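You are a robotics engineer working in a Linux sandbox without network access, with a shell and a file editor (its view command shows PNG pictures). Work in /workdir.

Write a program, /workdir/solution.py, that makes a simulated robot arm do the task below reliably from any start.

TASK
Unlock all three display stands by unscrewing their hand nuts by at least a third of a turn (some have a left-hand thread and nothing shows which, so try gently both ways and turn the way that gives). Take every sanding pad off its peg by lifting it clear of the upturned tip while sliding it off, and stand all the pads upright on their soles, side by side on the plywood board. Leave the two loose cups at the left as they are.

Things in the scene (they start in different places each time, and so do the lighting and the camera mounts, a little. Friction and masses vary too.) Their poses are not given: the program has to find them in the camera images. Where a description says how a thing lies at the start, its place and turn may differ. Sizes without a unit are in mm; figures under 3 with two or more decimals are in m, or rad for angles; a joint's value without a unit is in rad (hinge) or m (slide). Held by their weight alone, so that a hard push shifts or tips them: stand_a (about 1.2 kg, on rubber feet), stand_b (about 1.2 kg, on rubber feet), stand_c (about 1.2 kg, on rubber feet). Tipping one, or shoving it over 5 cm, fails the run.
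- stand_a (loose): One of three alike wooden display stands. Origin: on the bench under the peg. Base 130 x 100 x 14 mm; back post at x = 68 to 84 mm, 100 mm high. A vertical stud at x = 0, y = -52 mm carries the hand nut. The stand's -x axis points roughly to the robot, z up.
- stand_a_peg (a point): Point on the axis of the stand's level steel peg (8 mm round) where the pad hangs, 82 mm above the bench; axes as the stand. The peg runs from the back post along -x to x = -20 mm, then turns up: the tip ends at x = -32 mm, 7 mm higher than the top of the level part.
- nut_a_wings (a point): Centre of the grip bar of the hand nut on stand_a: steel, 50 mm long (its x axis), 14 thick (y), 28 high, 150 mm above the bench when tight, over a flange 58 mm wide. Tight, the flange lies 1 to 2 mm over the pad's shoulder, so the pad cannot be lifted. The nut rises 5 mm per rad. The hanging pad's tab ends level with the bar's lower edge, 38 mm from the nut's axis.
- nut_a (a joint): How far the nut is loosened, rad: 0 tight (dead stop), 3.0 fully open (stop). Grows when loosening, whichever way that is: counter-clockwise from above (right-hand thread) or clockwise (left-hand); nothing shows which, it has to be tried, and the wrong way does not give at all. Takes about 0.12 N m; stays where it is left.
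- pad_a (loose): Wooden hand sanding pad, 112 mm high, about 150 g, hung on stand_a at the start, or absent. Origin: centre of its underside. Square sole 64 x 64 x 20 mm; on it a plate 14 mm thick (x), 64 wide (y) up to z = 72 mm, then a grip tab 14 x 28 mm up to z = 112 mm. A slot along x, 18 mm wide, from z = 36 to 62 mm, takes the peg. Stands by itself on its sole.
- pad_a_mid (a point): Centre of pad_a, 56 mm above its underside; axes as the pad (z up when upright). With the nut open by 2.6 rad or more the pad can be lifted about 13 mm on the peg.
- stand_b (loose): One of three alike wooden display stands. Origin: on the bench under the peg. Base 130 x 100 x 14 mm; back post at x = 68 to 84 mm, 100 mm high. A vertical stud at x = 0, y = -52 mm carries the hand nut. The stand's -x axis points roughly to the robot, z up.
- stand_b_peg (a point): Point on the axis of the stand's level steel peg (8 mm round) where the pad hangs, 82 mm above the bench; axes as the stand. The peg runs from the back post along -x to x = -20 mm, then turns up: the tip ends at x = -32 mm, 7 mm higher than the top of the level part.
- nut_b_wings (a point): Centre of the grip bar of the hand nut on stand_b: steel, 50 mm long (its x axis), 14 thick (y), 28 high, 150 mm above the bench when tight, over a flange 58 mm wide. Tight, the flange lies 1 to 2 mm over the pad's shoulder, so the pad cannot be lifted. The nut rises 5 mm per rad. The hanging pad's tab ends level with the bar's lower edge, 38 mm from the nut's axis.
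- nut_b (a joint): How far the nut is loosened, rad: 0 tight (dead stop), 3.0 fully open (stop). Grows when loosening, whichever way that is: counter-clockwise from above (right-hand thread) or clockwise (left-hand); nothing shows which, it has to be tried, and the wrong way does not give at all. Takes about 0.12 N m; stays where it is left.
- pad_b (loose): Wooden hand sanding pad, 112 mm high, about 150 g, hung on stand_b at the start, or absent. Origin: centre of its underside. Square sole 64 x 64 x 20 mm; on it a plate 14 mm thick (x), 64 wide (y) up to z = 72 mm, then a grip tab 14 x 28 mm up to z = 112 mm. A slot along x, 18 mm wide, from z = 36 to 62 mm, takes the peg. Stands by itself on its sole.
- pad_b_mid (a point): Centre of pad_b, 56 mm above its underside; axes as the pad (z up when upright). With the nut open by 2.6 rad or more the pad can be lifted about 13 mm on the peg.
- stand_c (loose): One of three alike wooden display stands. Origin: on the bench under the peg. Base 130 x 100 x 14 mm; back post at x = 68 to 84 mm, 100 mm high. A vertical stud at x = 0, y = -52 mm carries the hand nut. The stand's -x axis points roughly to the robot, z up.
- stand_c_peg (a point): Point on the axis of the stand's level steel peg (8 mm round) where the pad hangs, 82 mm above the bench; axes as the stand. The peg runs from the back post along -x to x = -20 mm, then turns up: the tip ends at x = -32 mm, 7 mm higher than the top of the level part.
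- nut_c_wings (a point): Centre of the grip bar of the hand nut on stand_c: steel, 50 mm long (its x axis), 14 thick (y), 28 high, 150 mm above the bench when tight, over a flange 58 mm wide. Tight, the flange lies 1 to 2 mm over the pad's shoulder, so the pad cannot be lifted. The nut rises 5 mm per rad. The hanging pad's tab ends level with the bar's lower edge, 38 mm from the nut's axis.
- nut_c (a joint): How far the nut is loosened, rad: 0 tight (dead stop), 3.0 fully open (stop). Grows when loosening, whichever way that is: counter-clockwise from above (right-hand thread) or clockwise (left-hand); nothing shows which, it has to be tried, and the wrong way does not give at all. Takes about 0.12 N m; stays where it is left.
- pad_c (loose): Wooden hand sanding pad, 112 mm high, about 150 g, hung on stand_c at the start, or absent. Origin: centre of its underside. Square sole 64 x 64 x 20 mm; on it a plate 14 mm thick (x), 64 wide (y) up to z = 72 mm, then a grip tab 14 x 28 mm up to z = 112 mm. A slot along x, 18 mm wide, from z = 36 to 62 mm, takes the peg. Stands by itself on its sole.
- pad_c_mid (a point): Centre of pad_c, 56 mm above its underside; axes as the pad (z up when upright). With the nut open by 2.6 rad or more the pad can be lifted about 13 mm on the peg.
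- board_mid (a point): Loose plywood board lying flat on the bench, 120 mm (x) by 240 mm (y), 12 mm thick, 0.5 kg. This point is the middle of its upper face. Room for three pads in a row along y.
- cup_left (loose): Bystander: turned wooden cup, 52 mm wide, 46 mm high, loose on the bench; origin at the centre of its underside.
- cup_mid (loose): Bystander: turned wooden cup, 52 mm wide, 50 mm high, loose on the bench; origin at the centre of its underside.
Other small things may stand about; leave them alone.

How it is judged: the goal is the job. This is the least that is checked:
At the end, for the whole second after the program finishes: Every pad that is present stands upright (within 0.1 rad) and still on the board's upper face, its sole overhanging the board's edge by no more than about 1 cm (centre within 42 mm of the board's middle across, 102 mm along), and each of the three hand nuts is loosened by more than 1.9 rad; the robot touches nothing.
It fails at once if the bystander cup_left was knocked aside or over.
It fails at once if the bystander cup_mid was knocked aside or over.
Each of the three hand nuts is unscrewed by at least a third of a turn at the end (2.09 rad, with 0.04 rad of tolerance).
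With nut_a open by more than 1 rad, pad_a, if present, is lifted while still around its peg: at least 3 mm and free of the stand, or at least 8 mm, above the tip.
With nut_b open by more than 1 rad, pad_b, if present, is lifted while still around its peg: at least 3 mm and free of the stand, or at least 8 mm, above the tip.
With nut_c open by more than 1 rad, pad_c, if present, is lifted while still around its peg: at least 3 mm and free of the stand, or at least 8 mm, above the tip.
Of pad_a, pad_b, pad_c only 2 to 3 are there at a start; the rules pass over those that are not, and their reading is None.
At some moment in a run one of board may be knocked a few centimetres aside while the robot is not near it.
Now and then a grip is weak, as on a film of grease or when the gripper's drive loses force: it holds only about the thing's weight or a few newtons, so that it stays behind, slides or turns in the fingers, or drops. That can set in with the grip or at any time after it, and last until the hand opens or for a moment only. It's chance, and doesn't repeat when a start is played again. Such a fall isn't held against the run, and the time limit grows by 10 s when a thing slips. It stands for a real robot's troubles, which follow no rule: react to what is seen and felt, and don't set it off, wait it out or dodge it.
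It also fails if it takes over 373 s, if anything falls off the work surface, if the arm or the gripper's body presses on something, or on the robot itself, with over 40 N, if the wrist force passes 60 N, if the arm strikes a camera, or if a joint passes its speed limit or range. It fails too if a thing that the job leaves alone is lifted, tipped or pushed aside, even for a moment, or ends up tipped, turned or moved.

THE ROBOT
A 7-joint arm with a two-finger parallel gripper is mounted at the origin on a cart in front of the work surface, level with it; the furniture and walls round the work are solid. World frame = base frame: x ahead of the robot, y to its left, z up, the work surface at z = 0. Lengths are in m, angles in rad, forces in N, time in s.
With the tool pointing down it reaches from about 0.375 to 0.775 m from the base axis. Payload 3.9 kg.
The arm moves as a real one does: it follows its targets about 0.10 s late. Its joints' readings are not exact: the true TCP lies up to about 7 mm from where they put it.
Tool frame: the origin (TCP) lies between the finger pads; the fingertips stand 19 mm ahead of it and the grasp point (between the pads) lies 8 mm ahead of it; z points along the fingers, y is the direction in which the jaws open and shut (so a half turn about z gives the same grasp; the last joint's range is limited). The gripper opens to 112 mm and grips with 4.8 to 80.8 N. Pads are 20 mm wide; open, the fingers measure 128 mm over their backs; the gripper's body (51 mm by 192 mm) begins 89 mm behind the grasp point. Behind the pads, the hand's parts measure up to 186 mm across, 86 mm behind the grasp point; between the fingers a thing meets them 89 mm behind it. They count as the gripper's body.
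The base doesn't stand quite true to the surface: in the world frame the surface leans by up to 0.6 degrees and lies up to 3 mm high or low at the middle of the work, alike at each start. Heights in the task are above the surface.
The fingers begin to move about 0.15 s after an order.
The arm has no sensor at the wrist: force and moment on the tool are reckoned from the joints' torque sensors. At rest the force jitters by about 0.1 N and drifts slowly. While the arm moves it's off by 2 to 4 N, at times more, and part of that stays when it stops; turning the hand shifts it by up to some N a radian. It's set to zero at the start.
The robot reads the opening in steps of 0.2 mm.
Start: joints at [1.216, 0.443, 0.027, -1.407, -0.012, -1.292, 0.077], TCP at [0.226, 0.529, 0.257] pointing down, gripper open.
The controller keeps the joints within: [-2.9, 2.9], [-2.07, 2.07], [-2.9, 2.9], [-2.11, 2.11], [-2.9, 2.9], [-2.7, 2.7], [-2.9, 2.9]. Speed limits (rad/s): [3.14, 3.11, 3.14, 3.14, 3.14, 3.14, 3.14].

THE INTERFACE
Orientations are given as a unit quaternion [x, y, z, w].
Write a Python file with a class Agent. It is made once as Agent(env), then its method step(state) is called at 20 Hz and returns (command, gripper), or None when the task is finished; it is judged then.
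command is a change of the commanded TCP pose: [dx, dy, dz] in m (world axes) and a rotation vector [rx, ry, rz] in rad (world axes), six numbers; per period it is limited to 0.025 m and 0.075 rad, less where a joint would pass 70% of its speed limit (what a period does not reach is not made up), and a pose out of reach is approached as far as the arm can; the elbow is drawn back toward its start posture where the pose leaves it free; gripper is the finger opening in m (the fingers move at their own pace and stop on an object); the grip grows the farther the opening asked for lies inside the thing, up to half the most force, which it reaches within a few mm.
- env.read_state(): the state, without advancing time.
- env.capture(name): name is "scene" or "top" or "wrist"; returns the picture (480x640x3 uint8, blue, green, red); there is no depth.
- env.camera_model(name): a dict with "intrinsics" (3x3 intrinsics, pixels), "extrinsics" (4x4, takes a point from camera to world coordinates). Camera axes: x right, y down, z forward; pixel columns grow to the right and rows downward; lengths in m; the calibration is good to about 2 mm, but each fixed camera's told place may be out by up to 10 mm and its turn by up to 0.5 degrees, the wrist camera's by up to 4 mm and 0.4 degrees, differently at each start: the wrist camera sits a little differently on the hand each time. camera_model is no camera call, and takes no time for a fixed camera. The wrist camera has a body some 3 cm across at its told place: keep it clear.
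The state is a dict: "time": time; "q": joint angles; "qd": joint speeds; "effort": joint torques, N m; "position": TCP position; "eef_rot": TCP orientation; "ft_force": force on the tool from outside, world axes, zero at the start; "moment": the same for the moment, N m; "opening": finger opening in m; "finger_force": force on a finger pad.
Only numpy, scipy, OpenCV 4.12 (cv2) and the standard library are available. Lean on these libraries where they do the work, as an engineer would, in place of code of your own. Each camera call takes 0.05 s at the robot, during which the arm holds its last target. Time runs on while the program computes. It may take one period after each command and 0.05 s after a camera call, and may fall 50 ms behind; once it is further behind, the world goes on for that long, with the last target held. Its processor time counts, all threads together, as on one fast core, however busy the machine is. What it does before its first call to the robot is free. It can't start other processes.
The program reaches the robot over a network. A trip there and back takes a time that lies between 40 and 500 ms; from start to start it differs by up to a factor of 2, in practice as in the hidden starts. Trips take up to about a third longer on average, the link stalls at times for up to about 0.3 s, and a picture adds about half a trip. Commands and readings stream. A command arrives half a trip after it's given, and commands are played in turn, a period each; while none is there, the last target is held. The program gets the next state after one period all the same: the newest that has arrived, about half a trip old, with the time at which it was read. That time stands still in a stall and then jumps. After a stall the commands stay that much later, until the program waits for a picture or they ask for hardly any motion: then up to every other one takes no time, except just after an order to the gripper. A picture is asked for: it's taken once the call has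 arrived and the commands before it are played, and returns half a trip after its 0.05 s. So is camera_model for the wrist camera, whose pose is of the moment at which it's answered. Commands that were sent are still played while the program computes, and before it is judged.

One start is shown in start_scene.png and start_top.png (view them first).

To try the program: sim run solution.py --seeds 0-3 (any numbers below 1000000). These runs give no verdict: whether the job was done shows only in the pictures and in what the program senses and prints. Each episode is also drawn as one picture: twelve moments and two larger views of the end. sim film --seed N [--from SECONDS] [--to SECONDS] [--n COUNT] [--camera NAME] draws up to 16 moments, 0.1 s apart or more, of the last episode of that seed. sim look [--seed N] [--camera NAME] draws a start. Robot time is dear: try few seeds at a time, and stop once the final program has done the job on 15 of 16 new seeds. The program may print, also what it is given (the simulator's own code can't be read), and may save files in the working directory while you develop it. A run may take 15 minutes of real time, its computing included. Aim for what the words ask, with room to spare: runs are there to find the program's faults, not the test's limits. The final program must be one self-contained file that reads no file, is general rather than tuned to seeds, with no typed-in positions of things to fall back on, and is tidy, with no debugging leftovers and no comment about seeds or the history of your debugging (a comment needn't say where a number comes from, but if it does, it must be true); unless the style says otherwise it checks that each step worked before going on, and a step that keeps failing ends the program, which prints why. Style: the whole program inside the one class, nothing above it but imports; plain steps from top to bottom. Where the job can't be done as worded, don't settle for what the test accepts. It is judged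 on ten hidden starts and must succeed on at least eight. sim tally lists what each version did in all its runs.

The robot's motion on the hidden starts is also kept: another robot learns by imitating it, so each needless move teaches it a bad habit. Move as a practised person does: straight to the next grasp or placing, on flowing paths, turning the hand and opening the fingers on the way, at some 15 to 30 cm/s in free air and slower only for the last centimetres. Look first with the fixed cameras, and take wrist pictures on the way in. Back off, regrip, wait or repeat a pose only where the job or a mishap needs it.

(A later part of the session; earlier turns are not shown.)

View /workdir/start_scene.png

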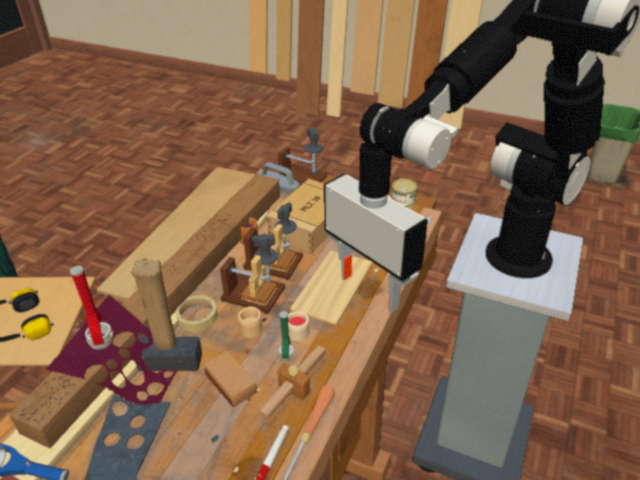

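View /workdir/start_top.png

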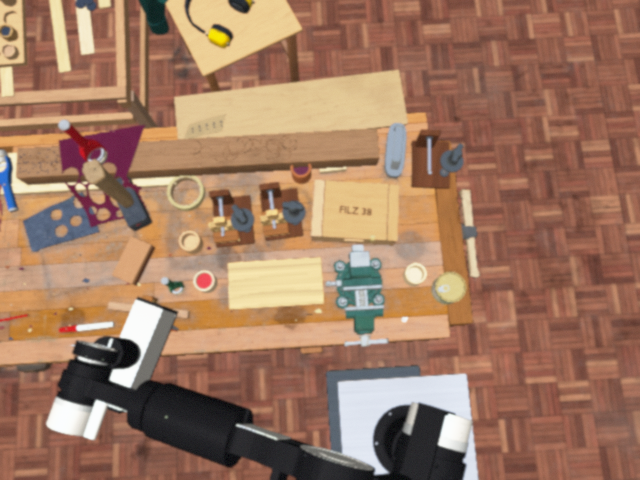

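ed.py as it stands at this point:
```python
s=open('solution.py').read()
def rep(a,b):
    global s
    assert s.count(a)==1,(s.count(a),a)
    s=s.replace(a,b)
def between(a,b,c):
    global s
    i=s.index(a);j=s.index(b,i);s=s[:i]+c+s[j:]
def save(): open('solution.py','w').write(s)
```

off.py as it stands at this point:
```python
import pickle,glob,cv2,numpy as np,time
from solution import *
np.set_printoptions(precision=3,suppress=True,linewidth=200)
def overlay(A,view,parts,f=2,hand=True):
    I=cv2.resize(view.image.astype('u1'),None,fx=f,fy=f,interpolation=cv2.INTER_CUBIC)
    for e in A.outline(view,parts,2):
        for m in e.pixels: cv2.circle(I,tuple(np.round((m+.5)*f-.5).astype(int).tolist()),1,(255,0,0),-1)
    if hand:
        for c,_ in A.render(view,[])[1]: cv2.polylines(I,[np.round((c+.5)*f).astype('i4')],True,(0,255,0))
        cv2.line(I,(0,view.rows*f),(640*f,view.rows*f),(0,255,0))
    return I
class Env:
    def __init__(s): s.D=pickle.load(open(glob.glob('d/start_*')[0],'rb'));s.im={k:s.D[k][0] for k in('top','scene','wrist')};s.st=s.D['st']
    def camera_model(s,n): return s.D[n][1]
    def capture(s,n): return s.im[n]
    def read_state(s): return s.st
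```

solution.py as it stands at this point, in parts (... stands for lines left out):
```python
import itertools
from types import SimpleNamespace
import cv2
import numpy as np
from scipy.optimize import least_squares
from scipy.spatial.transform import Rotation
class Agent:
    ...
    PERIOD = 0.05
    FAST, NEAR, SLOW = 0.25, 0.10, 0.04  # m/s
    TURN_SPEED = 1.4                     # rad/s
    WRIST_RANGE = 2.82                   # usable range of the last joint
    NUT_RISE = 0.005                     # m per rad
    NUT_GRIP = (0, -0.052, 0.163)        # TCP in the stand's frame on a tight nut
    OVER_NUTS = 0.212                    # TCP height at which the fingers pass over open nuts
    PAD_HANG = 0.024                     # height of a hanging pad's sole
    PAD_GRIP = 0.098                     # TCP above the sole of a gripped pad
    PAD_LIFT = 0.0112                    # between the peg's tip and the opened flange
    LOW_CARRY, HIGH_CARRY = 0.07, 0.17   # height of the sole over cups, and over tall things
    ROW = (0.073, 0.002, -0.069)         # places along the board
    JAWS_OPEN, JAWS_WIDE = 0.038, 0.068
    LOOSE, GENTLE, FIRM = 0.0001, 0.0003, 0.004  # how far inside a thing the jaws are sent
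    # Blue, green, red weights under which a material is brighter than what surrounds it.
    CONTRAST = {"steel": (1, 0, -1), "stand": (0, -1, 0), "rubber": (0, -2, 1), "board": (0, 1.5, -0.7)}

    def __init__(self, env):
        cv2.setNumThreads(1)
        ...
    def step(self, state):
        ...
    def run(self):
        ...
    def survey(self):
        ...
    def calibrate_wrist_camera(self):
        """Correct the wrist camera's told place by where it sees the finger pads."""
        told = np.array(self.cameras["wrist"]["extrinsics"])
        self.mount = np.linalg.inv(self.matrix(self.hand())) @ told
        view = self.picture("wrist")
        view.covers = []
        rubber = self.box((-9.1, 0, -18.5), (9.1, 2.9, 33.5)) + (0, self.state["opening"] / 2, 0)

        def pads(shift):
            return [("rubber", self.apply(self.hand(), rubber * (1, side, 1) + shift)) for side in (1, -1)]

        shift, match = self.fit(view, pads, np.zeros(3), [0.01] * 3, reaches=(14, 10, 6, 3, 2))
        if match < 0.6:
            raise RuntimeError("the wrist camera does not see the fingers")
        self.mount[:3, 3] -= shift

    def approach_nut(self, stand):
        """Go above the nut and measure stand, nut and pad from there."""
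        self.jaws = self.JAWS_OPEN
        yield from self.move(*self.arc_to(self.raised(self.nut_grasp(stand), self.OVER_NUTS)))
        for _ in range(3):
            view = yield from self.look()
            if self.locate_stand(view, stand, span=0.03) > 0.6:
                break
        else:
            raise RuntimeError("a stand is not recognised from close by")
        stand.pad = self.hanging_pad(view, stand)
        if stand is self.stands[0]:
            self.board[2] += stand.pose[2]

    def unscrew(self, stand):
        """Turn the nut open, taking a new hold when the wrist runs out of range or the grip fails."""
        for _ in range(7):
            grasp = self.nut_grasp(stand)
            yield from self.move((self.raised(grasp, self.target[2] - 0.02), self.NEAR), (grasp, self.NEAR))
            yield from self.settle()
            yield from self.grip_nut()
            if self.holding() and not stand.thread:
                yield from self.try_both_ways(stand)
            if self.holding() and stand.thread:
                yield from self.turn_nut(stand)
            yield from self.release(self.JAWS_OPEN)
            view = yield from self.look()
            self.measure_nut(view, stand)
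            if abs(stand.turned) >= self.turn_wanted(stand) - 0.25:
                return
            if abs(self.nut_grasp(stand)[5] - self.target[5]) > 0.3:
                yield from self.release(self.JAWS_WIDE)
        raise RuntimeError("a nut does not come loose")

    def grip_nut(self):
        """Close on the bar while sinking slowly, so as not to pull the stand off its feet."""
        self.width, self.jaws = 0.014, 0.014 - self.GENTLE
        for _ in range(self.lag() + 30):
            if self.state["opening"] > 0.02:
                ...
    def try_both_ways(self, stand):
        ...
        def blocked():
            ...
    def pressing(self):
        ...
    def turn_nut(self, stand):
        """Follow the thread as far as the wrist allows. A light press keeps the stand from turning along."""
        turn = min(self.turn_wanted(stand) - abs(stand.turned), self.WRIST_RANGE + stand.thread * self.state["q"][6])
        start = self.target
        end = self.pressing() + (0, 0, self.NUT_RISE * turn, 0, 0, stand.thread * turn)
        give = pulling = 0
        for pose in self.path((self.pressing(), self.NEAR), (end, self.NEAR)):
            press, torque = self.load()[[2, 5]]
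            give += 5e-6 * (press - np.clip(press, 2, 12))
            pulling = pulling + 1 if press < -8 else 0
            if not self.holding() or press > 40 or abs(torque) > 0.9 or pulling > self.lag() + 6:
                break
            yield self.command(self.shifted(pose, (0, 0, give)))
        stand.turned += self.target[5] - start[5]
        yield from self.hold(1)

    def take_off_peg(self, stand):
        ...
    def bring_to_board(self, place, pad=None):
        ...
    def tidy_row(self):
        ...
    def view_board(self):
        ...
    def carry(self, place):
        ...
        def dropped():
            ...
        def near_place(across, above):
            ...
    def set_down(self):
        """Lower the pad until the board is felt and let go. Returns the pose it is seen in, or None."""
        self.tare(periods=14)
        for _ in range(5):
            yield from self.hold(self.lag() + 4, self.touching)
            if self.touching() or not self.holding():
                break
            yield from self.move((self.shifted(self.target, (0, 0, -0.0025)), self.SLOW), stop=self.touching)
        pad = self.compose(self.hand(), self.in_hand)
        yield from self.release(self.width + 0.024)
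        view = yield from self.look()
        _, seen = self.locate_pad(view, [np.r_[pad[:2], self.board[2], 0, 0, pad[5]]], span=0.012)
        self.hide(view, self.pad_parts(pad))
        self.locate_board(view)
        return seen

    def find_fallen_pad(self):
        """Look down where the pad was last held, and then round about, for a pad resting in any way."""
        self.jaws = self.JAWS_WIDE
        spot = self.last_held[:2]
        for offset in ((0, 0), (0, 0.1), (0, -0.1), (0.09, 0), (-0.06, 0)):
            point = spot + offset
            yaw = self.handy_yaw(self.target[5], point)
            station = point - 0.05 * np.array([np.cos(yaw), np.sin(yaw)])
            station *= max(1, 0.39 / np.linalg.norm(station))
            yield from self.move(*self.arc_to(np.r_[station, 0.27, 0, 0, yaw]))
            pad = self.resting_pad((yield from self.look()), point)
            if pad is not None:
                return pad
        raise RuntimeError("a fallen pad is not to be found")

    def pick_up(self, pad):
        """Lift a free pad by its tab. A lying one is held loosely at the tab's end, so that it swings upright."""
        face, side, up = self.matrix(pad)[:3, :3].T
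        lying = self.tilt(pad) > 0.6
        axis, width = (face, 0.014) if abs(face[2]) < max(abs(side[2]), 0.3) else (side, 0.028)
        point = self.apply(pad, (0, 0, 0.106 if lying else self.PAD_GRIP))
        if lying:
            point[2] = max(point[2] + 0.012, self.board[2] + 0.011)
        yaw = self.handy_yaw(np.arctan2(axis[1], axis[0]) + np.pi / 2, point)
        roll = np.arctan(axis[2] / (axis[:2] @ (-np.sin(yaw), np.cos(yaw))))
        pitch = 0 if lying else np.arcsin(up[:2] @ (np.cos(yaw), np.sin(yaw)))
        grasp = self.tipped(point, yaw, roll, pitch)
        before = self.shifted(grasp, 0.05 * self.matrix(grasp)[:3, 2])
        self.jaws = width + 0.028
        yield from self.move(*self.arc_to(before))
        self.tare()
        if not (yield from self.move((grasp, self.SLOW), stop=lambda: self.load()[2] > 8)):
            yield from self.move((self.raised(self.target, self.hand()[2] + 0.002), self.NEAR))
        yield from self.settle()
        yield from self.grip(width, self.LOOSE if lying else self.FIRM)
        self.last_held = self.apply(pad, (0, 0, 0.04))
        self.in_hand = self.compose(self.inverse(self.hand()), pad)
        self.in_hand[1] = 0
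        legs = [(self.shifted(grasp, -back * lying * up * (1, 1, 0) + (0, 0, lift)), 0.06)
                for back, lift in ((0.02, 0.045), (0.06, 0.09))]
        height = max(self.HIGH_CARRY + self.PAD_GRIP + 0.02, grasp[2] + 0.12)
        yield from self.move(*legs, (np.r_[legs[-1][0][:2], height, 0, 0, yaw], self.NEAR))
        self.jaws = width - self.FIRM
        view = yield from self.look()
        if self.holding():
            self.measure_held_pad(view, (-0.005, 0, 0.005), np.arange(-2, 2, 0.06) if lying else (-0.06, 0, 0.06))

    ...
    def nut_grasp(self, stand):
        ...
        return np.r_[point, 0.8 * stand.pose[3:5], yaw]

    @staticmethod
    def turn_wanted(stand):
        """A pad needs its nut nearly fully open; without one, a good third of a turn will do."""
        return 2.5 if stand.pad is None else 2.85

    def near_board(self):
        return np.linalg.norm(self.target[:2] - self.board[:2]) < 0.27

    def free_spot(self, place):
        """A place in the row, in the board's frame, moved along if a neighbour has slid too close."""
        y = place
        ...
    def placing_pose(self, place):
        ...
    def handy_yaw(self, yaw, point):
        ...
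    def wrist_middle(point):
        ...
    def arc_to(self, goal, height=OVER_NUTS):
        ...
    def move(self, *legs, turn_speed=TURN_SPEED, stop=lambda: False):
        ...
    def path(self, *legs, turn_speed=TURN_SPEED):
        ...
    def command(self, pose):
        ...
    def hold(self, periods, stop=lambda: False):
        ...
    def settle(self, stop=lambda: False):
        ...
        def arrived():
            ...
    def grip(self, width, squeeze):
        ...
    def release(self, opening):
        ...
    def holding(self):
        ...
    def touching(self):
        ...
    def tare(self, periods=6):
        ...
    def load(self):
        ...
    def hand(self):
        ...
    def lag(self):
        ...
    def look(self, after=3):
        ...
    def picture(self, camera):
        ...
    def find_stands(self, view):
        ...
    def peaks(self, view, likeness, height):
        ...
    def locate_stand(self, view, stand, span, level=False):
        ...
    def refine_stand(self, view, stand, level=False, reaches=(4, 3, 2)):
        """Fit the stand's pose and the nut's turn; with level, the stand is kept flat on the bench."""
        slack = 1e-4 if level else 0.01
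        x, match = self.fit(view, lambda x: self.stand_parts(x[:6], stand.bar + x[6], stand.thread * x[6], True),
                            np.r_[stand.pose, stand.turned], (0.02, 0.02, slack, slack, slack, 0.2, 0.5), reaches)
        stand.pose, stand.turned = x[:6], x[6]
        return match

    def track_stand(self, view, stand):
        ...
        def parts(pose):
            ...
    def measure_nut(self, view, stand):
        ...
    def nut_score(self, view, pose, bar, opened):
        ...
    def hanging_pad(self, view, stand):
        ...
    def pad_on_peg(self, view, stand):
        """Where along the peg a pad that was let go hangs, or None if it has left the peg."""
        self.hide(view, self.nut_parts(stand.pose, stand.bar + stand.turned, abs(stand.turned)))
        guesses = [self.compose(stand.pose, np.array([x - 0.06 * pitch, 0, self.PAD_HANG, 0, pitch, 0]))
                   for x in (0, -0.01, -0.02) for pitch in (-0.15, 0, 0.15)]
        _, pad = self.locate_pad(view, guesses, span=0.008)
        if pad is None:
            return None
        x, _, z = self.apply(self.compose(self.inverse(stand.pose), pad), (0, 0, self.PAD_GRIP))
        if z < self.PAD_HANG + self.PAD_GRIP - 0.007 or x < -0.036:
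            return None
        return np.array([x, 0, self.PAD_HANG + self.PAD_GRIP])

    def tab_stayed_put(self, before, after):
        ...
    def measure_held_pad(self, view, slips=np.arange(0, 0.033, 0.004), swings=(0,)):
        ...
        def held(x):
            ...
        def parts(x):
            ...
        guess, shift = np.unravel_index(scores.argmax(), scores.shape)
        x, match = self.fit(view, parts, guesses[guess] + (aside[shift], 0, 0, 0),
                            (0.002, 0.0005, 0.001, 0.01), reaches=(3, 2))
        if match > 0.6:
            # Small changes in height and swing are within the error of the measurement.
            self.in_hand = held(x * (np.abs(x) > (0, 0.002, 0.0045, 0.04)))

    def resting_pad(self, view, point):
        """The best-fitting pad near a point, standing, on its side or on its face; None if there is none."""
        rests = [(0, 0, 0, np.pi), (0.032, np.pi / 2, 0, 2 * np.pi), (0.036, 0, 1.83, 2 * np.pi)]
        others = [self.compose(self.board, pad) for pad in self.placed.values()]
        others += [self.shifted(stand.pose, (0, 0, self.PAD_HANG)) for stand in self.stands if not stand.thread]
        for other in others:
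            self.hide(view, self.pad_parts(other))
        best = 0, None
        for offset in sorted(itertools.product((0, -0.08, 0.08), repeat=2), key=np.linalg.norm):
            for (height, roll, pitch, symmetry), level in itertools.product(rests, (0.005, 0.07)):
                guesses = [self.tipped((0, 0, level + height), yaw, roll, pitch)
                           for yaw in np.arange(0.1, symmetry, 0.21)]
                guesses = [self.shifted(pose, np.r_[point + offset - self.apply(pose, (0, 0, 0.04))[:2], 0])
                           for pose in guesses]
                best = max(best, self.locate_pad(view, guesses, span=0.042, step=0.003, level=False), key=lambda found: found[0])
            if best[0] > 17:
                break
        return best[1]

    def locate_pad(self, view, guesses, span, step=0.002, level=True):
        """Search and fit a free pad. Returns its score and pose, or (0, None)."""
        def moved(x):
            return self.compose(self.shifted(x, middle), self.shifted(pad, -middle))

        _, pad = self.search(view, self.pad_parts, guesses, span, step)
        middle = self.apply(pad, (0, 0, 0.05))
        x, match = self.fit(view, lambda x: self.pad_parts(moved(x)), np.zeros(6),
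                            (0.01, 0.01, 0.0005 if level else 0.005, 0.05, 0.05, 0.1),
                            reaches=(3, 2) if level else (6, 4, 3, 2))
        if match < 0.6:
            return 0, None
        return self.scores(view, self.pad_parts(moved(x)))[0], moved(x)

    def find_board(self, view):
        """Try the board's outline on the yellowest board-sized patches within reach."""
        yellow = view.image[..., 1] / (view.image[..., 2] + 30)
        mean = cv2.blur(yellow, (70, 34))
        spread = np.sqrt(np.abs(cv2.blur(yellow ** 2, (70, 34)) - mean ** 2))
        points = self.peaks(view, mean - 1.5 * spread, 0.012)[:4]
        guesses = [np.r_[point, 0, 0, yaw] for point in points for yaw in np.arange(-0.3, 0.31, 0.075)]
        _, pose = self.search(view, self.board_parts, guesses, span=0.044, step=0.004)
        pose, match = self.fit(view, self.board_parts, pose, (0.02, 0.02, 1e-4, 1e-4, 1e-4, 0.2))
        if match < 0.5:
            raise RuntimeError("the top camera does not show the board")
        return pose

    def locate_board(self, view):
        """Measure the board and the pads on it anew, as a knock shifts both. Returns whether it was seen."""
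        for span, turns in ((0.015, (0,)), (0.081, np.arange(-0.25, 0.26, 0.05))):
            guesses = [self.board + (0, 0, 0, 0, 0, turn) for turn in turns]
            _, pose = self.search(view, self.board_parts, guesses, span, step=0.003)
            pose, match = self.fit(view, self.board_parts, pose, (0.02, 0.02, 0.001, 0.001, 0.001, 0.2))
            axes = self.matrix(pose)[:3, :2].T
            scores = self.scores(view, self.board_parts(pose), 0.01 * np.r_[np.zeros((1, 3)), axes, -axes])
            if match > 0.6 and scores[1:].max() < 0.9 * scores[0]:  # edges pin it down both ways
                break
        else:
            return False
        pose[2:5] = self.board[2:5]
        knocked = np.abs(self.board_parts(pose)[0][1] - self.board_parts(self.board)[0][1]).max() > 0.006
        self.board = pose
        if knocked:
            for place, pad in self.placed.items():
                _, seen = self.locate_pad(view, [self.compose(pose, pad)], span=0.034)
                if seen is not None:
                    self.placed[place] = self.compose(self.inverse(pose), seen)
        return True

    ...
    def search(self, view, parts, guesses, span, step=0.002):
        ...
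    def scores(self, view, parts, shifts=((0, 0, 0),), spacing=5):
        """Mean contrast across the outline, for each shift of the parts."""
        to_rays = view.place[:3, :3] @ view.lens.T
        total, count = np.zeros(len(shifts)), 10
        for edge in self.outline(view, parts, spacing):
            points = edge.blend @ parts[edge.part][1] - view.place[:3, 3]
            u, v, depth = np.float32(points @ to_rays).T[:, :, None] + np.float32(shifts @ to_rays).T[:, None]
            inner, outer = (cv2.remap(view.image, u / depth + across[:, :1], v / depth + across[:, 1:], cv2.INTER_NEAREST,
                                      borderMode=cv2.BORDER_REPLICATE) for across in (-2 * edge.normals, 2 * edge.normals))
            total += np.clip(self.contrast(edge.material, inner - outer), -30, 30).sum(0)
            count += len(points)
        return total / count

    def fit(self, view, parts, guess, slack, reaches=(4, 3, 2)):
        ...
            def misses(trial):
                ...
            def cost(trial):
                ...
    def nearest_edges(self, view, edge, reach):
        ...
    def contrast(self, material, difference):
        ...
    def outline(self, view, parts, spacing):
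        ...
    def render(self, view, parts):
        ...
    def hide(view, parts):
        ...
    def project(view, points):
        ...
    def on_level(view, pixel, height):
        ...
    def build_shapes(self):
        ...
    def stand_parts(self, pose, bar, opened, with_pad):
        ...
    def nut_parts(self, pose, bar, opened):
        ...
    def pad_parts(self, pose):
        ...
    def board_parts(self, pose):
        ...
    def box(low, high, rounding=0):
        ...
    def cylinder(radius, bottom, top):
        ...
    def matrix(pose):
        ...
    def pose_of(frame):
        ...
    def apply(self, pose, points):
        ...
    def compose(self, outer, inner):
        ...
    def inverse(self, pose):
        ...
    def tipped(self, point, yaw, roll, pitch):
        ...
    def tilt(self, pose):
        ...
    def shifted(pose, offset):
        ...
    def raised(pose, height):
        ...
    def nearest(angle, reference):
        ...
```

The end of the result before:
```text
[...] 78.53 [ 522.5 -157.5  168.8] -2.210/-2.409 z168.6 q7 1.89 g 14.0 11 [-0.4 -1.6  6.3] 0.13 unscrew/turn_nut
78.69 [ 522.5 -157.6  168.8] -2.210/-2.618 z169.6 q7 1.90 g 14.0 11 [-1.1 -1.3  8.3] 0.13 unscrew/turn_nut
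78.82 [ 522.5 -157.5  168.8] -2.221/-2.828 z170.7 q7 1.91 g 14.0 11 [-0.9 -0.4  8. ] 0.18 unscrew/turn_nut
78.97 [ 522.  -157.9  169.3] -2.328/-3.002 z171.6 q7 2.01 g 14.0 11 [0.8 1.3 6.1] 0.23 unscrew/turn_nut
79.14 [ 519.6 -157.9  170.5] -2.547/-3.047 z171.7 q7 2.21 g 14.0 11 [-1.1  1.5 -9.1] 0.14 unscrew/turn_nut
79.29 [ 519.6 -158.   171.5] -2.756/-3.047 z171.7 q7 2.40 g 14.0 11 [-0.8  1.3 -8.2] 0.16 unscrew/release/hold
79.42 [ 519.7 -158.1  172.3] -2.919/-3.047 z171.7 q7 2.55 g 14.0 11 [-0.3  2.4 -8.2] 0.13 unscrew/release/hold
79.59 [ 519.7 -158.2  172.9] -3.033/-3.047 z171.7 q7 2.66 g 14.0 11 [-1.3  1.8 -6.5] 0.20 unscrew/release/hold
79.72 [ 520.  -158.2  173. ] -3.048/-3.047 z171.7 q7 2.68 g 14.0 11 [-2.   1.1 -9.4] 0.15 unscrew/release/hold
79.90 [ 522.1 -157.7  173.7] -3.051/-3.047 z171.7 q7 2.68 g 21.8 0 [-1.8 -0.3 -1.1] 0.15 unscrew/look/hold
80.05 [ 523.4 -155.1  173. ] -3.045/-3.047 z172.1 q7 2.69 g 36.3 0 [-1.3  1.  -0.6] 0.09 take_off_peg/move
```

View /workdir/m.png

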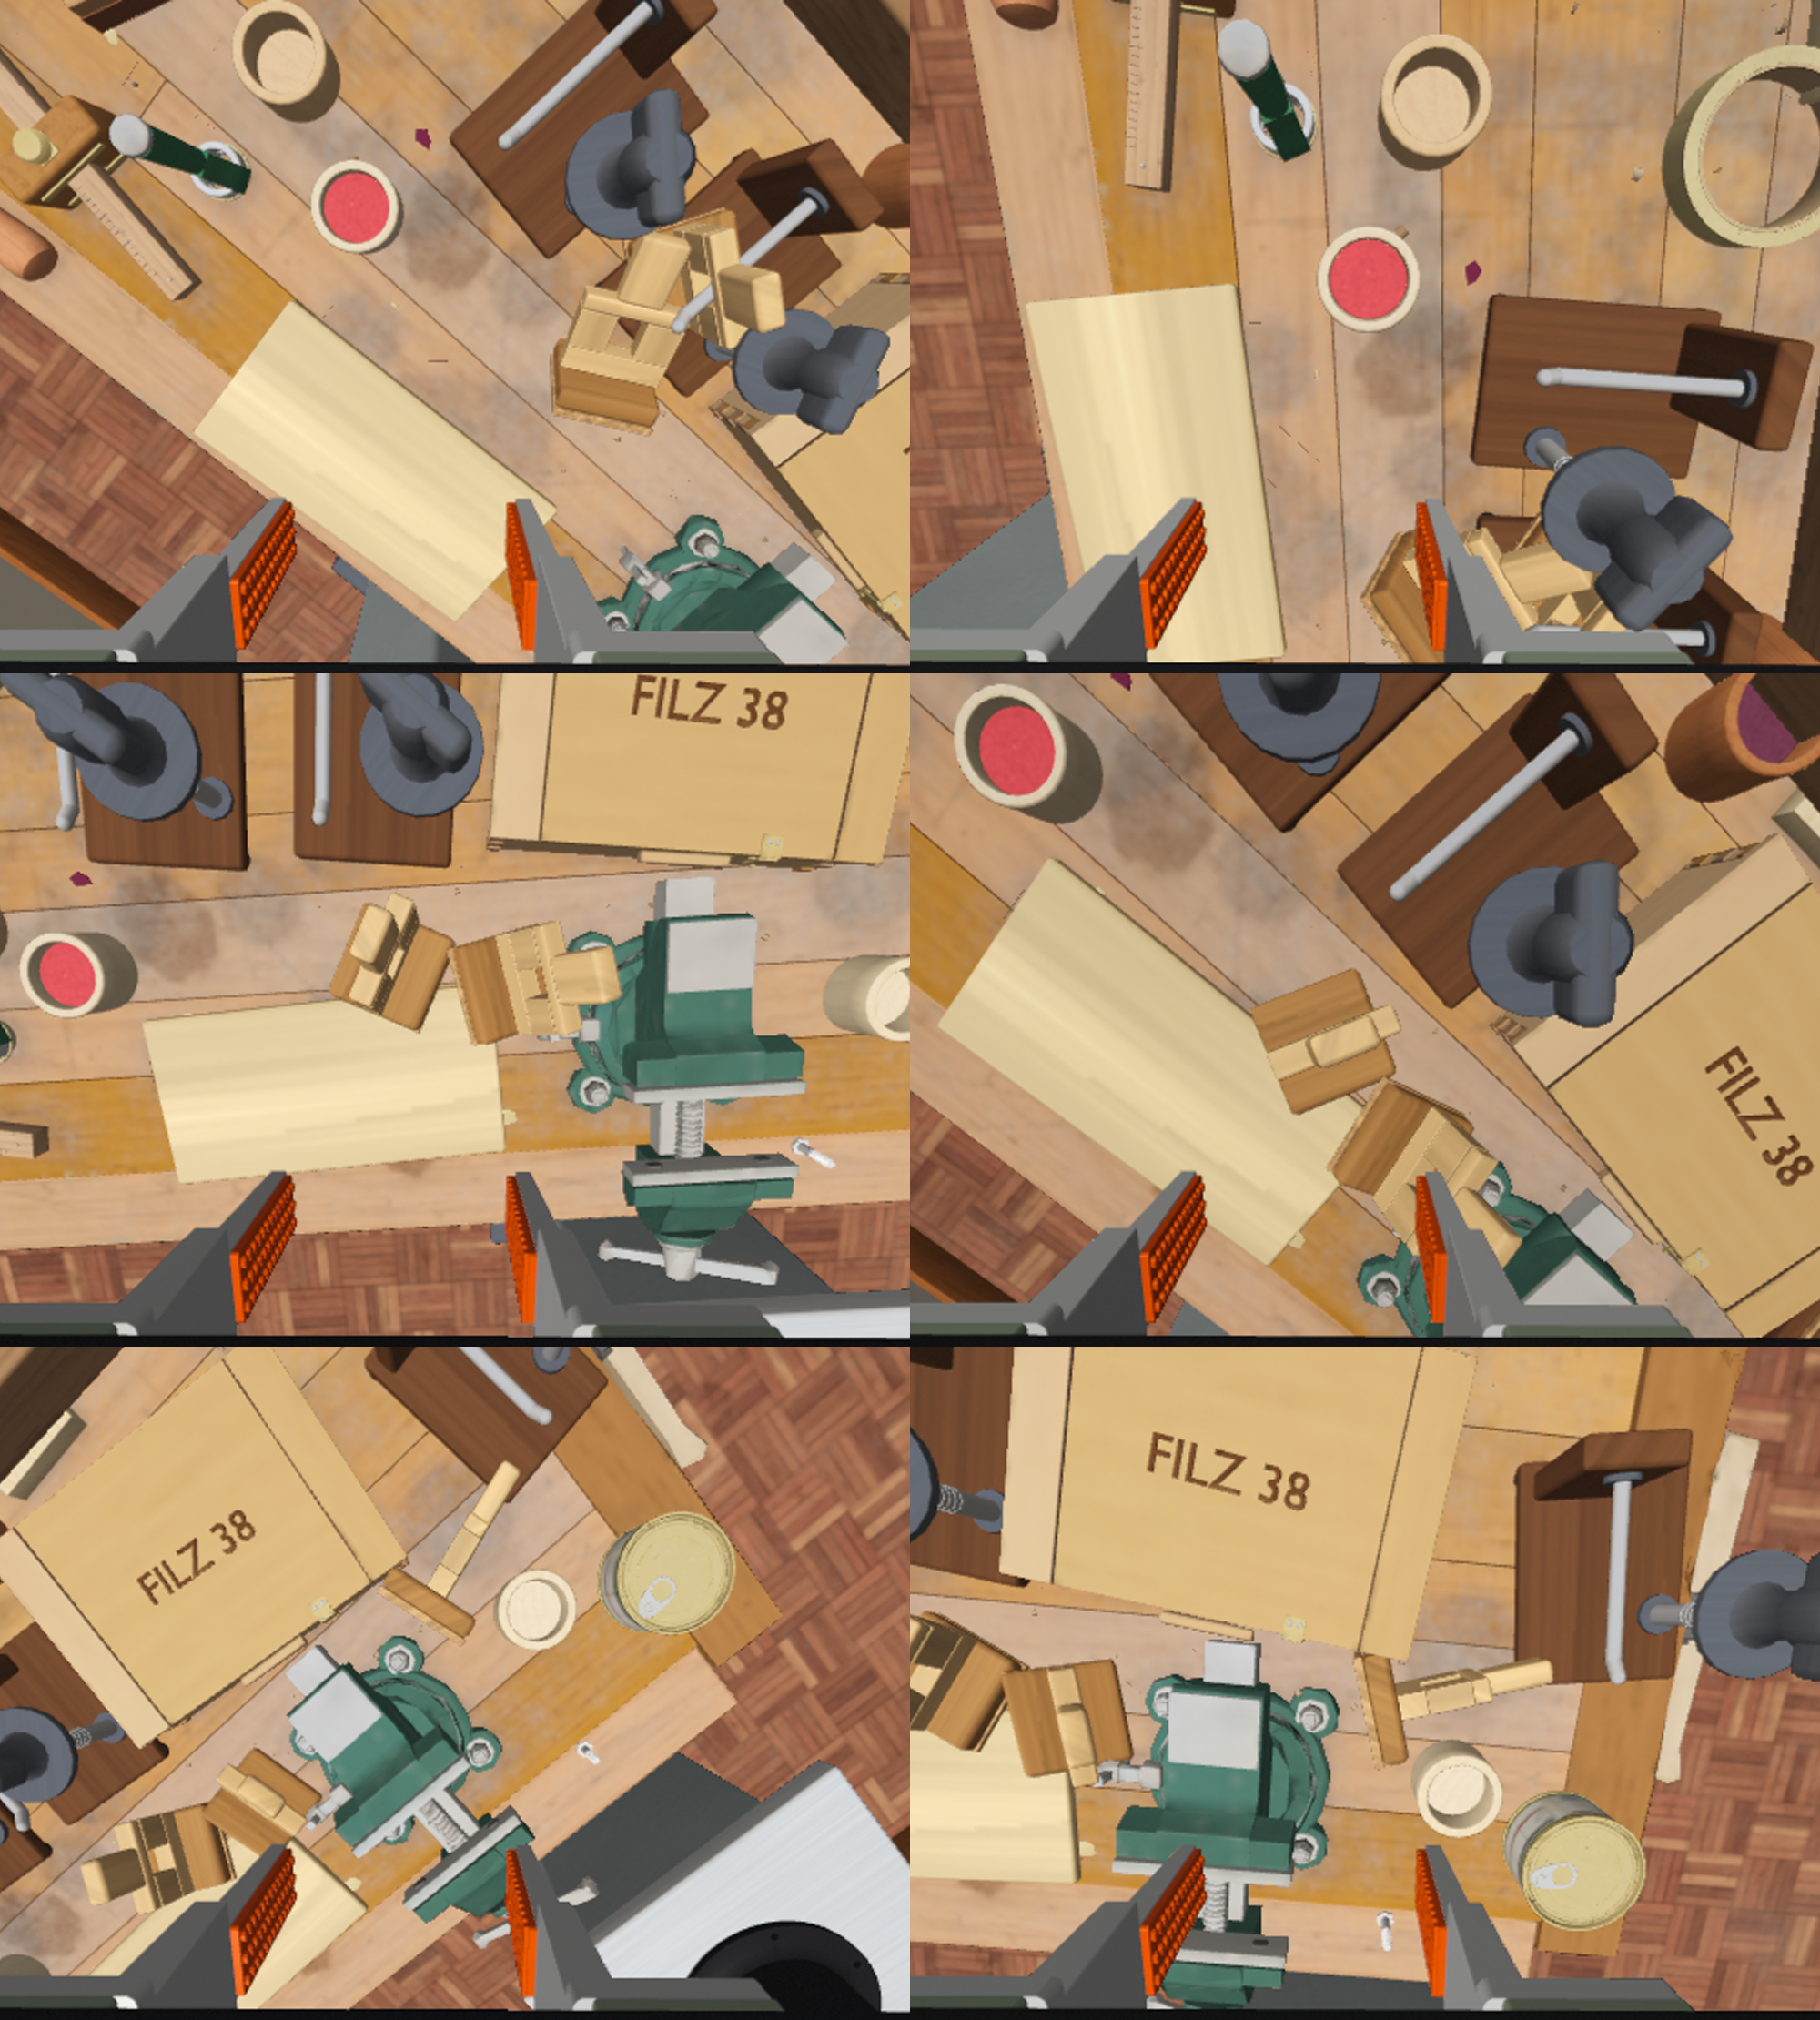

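```bash
cd /workdir; python3 - <<'E'
from ed import *
import ed,re
ed.s=ed.s.replace("self.fit(view, ","self.fit([view], ")
between("    def fit(","            def cost",'''    def fit(self, views, parts, guess, slack, reaches=(4, 3, 2)):
        """Adjust x, within about slack of the guess, until the outline of parts(x) lies on edges.

        Returns x and the match: the share of the outline that has an edge within 1.5 pixels.
        """
        x = guess = np.array(guess, float)
        for reach in reaches:
            edges = [(view, edge) for view in views for edge in self.outline(view, parts(x), spacing=3)]
            if not edges:
                return x, 0
            targets, seen = map(np.concatenate, zip(*(self.nearest_edges(view, edge, reach) for view, edge in edges)))
            normals = np.concatenate([edge.normals for _, edge in edges])

            def misses(trial):
                model = parts(trial)
                pixels = np.concatenate([self.project(view, edge.blend @ model[edge.part][1]) for view, edge in edges])
                return seen * np.sum((pixels - targets) * normals, axis=1)

''')
between("    def resting_pad","    def find_board",'''    def resting_pad(self, view, point):
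        """The best-fitting pad near a point, standing, on its side or on its face; None if there is none."""
        others = [self.compose(self.board, pad) for pad in self.placed.values()]
        others += [self.shifted(stand.pose, (0, 0, self.PAD_HANG)) for stand in self.stands if not stand.thread]
        for other in others:
            self.hide(view, self.pad_parts(other))
        rests = [(0, 0, 0, np.pi), (0.032, np.pi / 2, 0, 2 * np.pi), (0.032, 0, 1.8, 2 * np.pi), (0.03, 0, 1, 2 * np.pi)]
        best = 0, None
        for level, (height, roll, pitch, symmetry) in itertools.product((0.003, 0.075), rests):
            poses = [self.tipped((0, 0, level + height), yaw, roll, pitch) for yaw in np.arange(0.1, symmetry, 0.21)]
            rough = []
            for offset in itertools.product((0, -0.08, 0.08), repeat=2):
                guesses = [self.shifted(pose, np.r_[point + offset - self.apply(pose, (0, 0, 0.04))[:2], 0])
                           for pose in poses]
                rough.append(self.search(view, self.pad_parts, guesses, span=0.042, step=0.003))
            for _, pose in sorted(rough, key=lambda found: -found[0])[:4]:
                best = max(best, self.wiggle_pad(view, pose), key=lambda found: found[0])
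            if best[0] > 17:
                break
        return best[1] if best[0] > 12 else None

    def wiggle_pad(self, view, pose):
        """Improve a rough pose of a pad by ever smaller turns, then fit it. Returns a score and the pose."""
        for turn in (0.2, 0.15, 0.1, 0.05):
            guesses = [self.nudged_pad(pose, np.r_[0, 0, 0, angles])
                       for angles in itertools.product((0, -turn, turn), repeat=3)]
            guesses += self.along_sight(view, pose, (-turn / 8, turn / 8))
            _, pose = self.search(view, self.pad_parts, guesses, span=0.008)
        pose, match = self.fit_pad([view], pose, (0.01, 0.01, 0.01, 0.1, 0.1, 0.1))
        return match * self.scores(view, self.pad_parts(pose))[0], pose

    def along_sight(self, view, pad, distances):
        sight = self.apply(pad, (0, 0, 0.04)) - view.place[:3, 3]
        return [self.shifted(pad, distance * sight / np.linalg.norm(sight)) for distance in distances]

    def nudged_pad(self, pad, change):
        middle = self.apply(pad, (0, 0, 0.03))
        return self.compose(self.shifted(change, middle), self.shifted(pad, -middle))

    def fit_pad(self, views, pad, slack):
        x, match = self.fit(views, lambda x: self.pad_parts(self.nudged_pad(pad, x)), np.zeros(6), slack, (3, 2, 2))
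        return self.nudged_pad(pad, x), match

    def locate_pad(self, view, guesses, span):
        """The pose of a pad of known height near one of the guesses, or None."""
        _, pad = self.search(view, self.pad_parts, guesses, span)
        pad, match = self.fit_pad([view], pad, (0.01, 0.01, 0.0005, 0.05, 0.05, 0.1))
        return pad if match > 0.6 else None

''')
ed.s=ed.s.replace("_, seen = self.locate_pad","seen = self.locate_pad").replace("_, pad = self.locate_pad","pad = self.locate_pad")
rep("            total += np.clip(self.contrast(edge.material, inner - outer), -30, 30).sum(0)\n","""            contrast = np.clip(self.contrast(edge.material, inner - outer), -30, 30)
            if edge.material.startswith("pad"):  # only pale wood counts
                blue, green, red = cv2.split(inner)
                contrast *= (blue < 0.78 * red) & (green > 0.66 * red)
            total += contrast.sum(0)
""")
between("            pad = self.resting_pad(","        raise RuntimeError(\"a fallen",'''            view = yield from self.look()
            pad = self.resting_pad(view, point)
            if pad is None:
                continue
            # A second picture, on the way in, confirms the find and gives its height.
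            grasp, _ = self.free_grasp(pad)
            yield from self.move(*self.arc_to(self.raised(self.shifted(grasp, (0, 0, 0.08)), 0.17)))
            closer = yield from self.look()
            _, pad = self.search(closer, self.pad_parts, self.along_sight(view, pad, np.arange(-0.03, 0.031, 0.003)),
                                 span=0.002)
            pad, match = self.fit_pad([view, closer], pad, (0.01, 0.01, 0.01, 0.1, 0.1, 0.1))
            if match > 0.62:
                return pad
''')
between("    def pick_up","        before = self",'''    def pick_up(self, pad):
        """Lift a free pad by its tab. A lying one is held loosely at the tab's end, so that it swings upright."""
        up, lying = self.matrix(pad)[:3, 2], self.tilt(pad) > self.LYING
        grasp, width = self.free_grasp(pad)
''')
rep("height, 0, 0, yaw], self.NEAR","height, 0, 0, grasp[5]], self.NEAR")
rep("    def near_board",'''    def free_grasp(self, pad):
        """Hand pose on the tab of a pad that rests in any way, and the tab's width between the jaws."""
        face, side, up = self.matrix(pad)[:3, :3].T
        lying = self.tilt(pad) > self.LYING
        axis, width = (face, 0.014) if abs(face[2]) < max(abs(side[2]), 0.25) else (side, 0.028)
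        point = self.apply(pad, (0, 0, 0.106))
        if lying:
            point[2] = max(point[2] + 0.012, self.board[2] + 0.011)
        yaw = self.handy_yaw(np.arctan2(axis[1], axis[0]) + np.pi / 2, point)
        pitch = 0 if lying else np.arcsin(up[:2] @ (np.cos(yaw), np.sin(yaw)))
        return self.tipped(point, yaw, 0, pitch), width

    def near_board''')
rep("    JAWS_OPEN,","    LYING = 0.5                          # tilt beyond which a pad counts as fallen over\n    JAWS_OPEN,")
rep("""        self.in_hand = self.compose(self.inverse(self.hand()), pad)
        self.in_hand[1] = 0
""","""        # The jaws square the pad up, except for its swing about their axis.
        swing = np.arctan2(*(up @ self.matrix(grasp)[:3, :3])[[0, 2]])
        tab = self.apply(self.compose(self.inverse(grasp), pad), (0, 0, 0.106))
        self.in_hand = self.compose((0, 0, tab[2], 0, swing, 0), (0, 0, -0.106, 0, 0, np.pi / 2 * (width < 0.02)))
""")
rep("self.jaws = width + 0.028","self.jaws = width + 0.032")
rep("""        start = self.target
        end = self.pressing() + (0, 0, self.NUT_RISE * turn, 0, 0, stand.thread * turn)
""","""        start = self.pressing()
        start[2] -= np.interp(self.load()[2], (14, 22), (0.0015, 0))
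        end = start + (0, 0, self.NUT_RISE * turn, 0, 0, stand.thread * turn)
""");rep("self.path((self.pressing(), self.NEAR)","self.path((start, self.NEAR)")
rep("give += 5e-6 * (press - np.clip(press, 2, 12))","give += np.interp(press, (-10, 3, 15, 35), (-0.00015, 0, 0, 0.0001))")
save()
h=open('hook.txt').read().replace("x,m=super().fit(view,parts,*a,**k);","x,m=super().fit(view,parts,*a,**k);view=view[-1];").replace("        if n=='refine_stand':","        if n=='fit_pad': n=f.f_back.f_code.co_name\n        if n=='refine_stand':");open('hook.txt','w').write(h)
E
cat > t12.py <<'E'
from off import *
from multiprocessing import Pool
def job(a):
    f,n,pt=a;L,P,F,C,M=pickle.load(open(f'd/{f}.pkl','rb'));S=[]
    class B(Agent):
        def wiggle_pad(s,*a): r=super().wiggle_pad(*a);S.append(int(r[0]));return r
    A=B(Env());A.stands=[];v=SimpleNamespace(**P[n]);v.image=v.image.astype('f4');t=time.time();p=A.resting_pad(v,np.array(pt));print(f,n,p,S,round(time.time()-t))
    return overlay(A,v,[] if p is None else A.pad_parts(p),hand=False)[:740,140:1140]
O=Pool(4).map(job,[('fall',8,(.44,.33)),('fall',9,(.42,.5)),('fall',16,(.42,.3)),('fall',17,(.42,.3)),('fall',25,(.42,.0)),('fall',26,(.44,-.02)),('r18984_20224',10,(.42,.25)),('r18984_20224',14,(.45,0))])
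cv2.imwrite('m.png',cv2.resize(np.vstack([np.hstack(O[i:i+2]) for i in range(0,len(O),2)]),None,fx=.75,fy=.75))
E
OMP_NUM_THREADS=1 OPENBLAS_NUM_THREADS=1 python3 t12.py
```

View /workdir/m.png

```text
fall 9 [ 0.379  0.625  0.107  1.708 -0.253 -0.218] [9, 3, 3, 4, 14, 6, 3, 3, 5, 3, 5, 7, 5, 4, 4, 3, 4, 4, 5, 4, 6, 19, 4, 7] 37
fall 17 [ 0.434  0.272  0.015 -0.005  0.217  1.112] [22, 4, 4, 4] 5
fall 26 [ 0.444  0.012  0.018  1.551  0.313 -0.03 ] [6, 4, 4, 4, 14, 4, 5, 4, 8, 5, 5, 9, 6, 6, 4, 6, 4, 4, 6, 2, 9, 13, 5, 3, 6, 6, 6, 5, 6, 6, 4, 5] 43
fall 8 [ 0.454  0.28   0.028 -0.873  0.959  0.94 ] [14, 9, 11, 8, 9, 7, 7, 7, 13, 14, 15, 14, 19, 19, 7, 7] 21
r18984_20224 10 [ 0.551  0.217  0.111  1.208 -0.107 -1.779] [4, 3, 3, 3, 4, 0, 6, 4, 7, 3, 2, 4, 4, 4, 7, 2, 5, 3, 7, 4, 1, 4, 4, 2, 5, 2, 4, 3, 7, 12, 4, 7] 39
fall 16 [0.432 0.272 0.013 0.004 0.214 1.111] [20, 7, 12, 7] 5
fall 25 [0.443 0.016 0.048 1.578 0.292 0.004] [9, 7, 6, 7, 16, 16, 16, 16, 5, 10, 9, 5, 6, 5, 6, 5, 9, 8, 6, 6, 12, 17, 6, 11] 30
r18984_20224 14 [ 0.393 -0.003  0.126 -2.997 -1.42   1.693] [3, 4, 4, 3, 7, 5, 5, 4, 5, 7, 3, 3, 4, 4, 8, 5, 6, 3, 3, 2, 13, 8, 3, 4, 3, 4, 4, 4, 5, 4, 8, 2] 36
```

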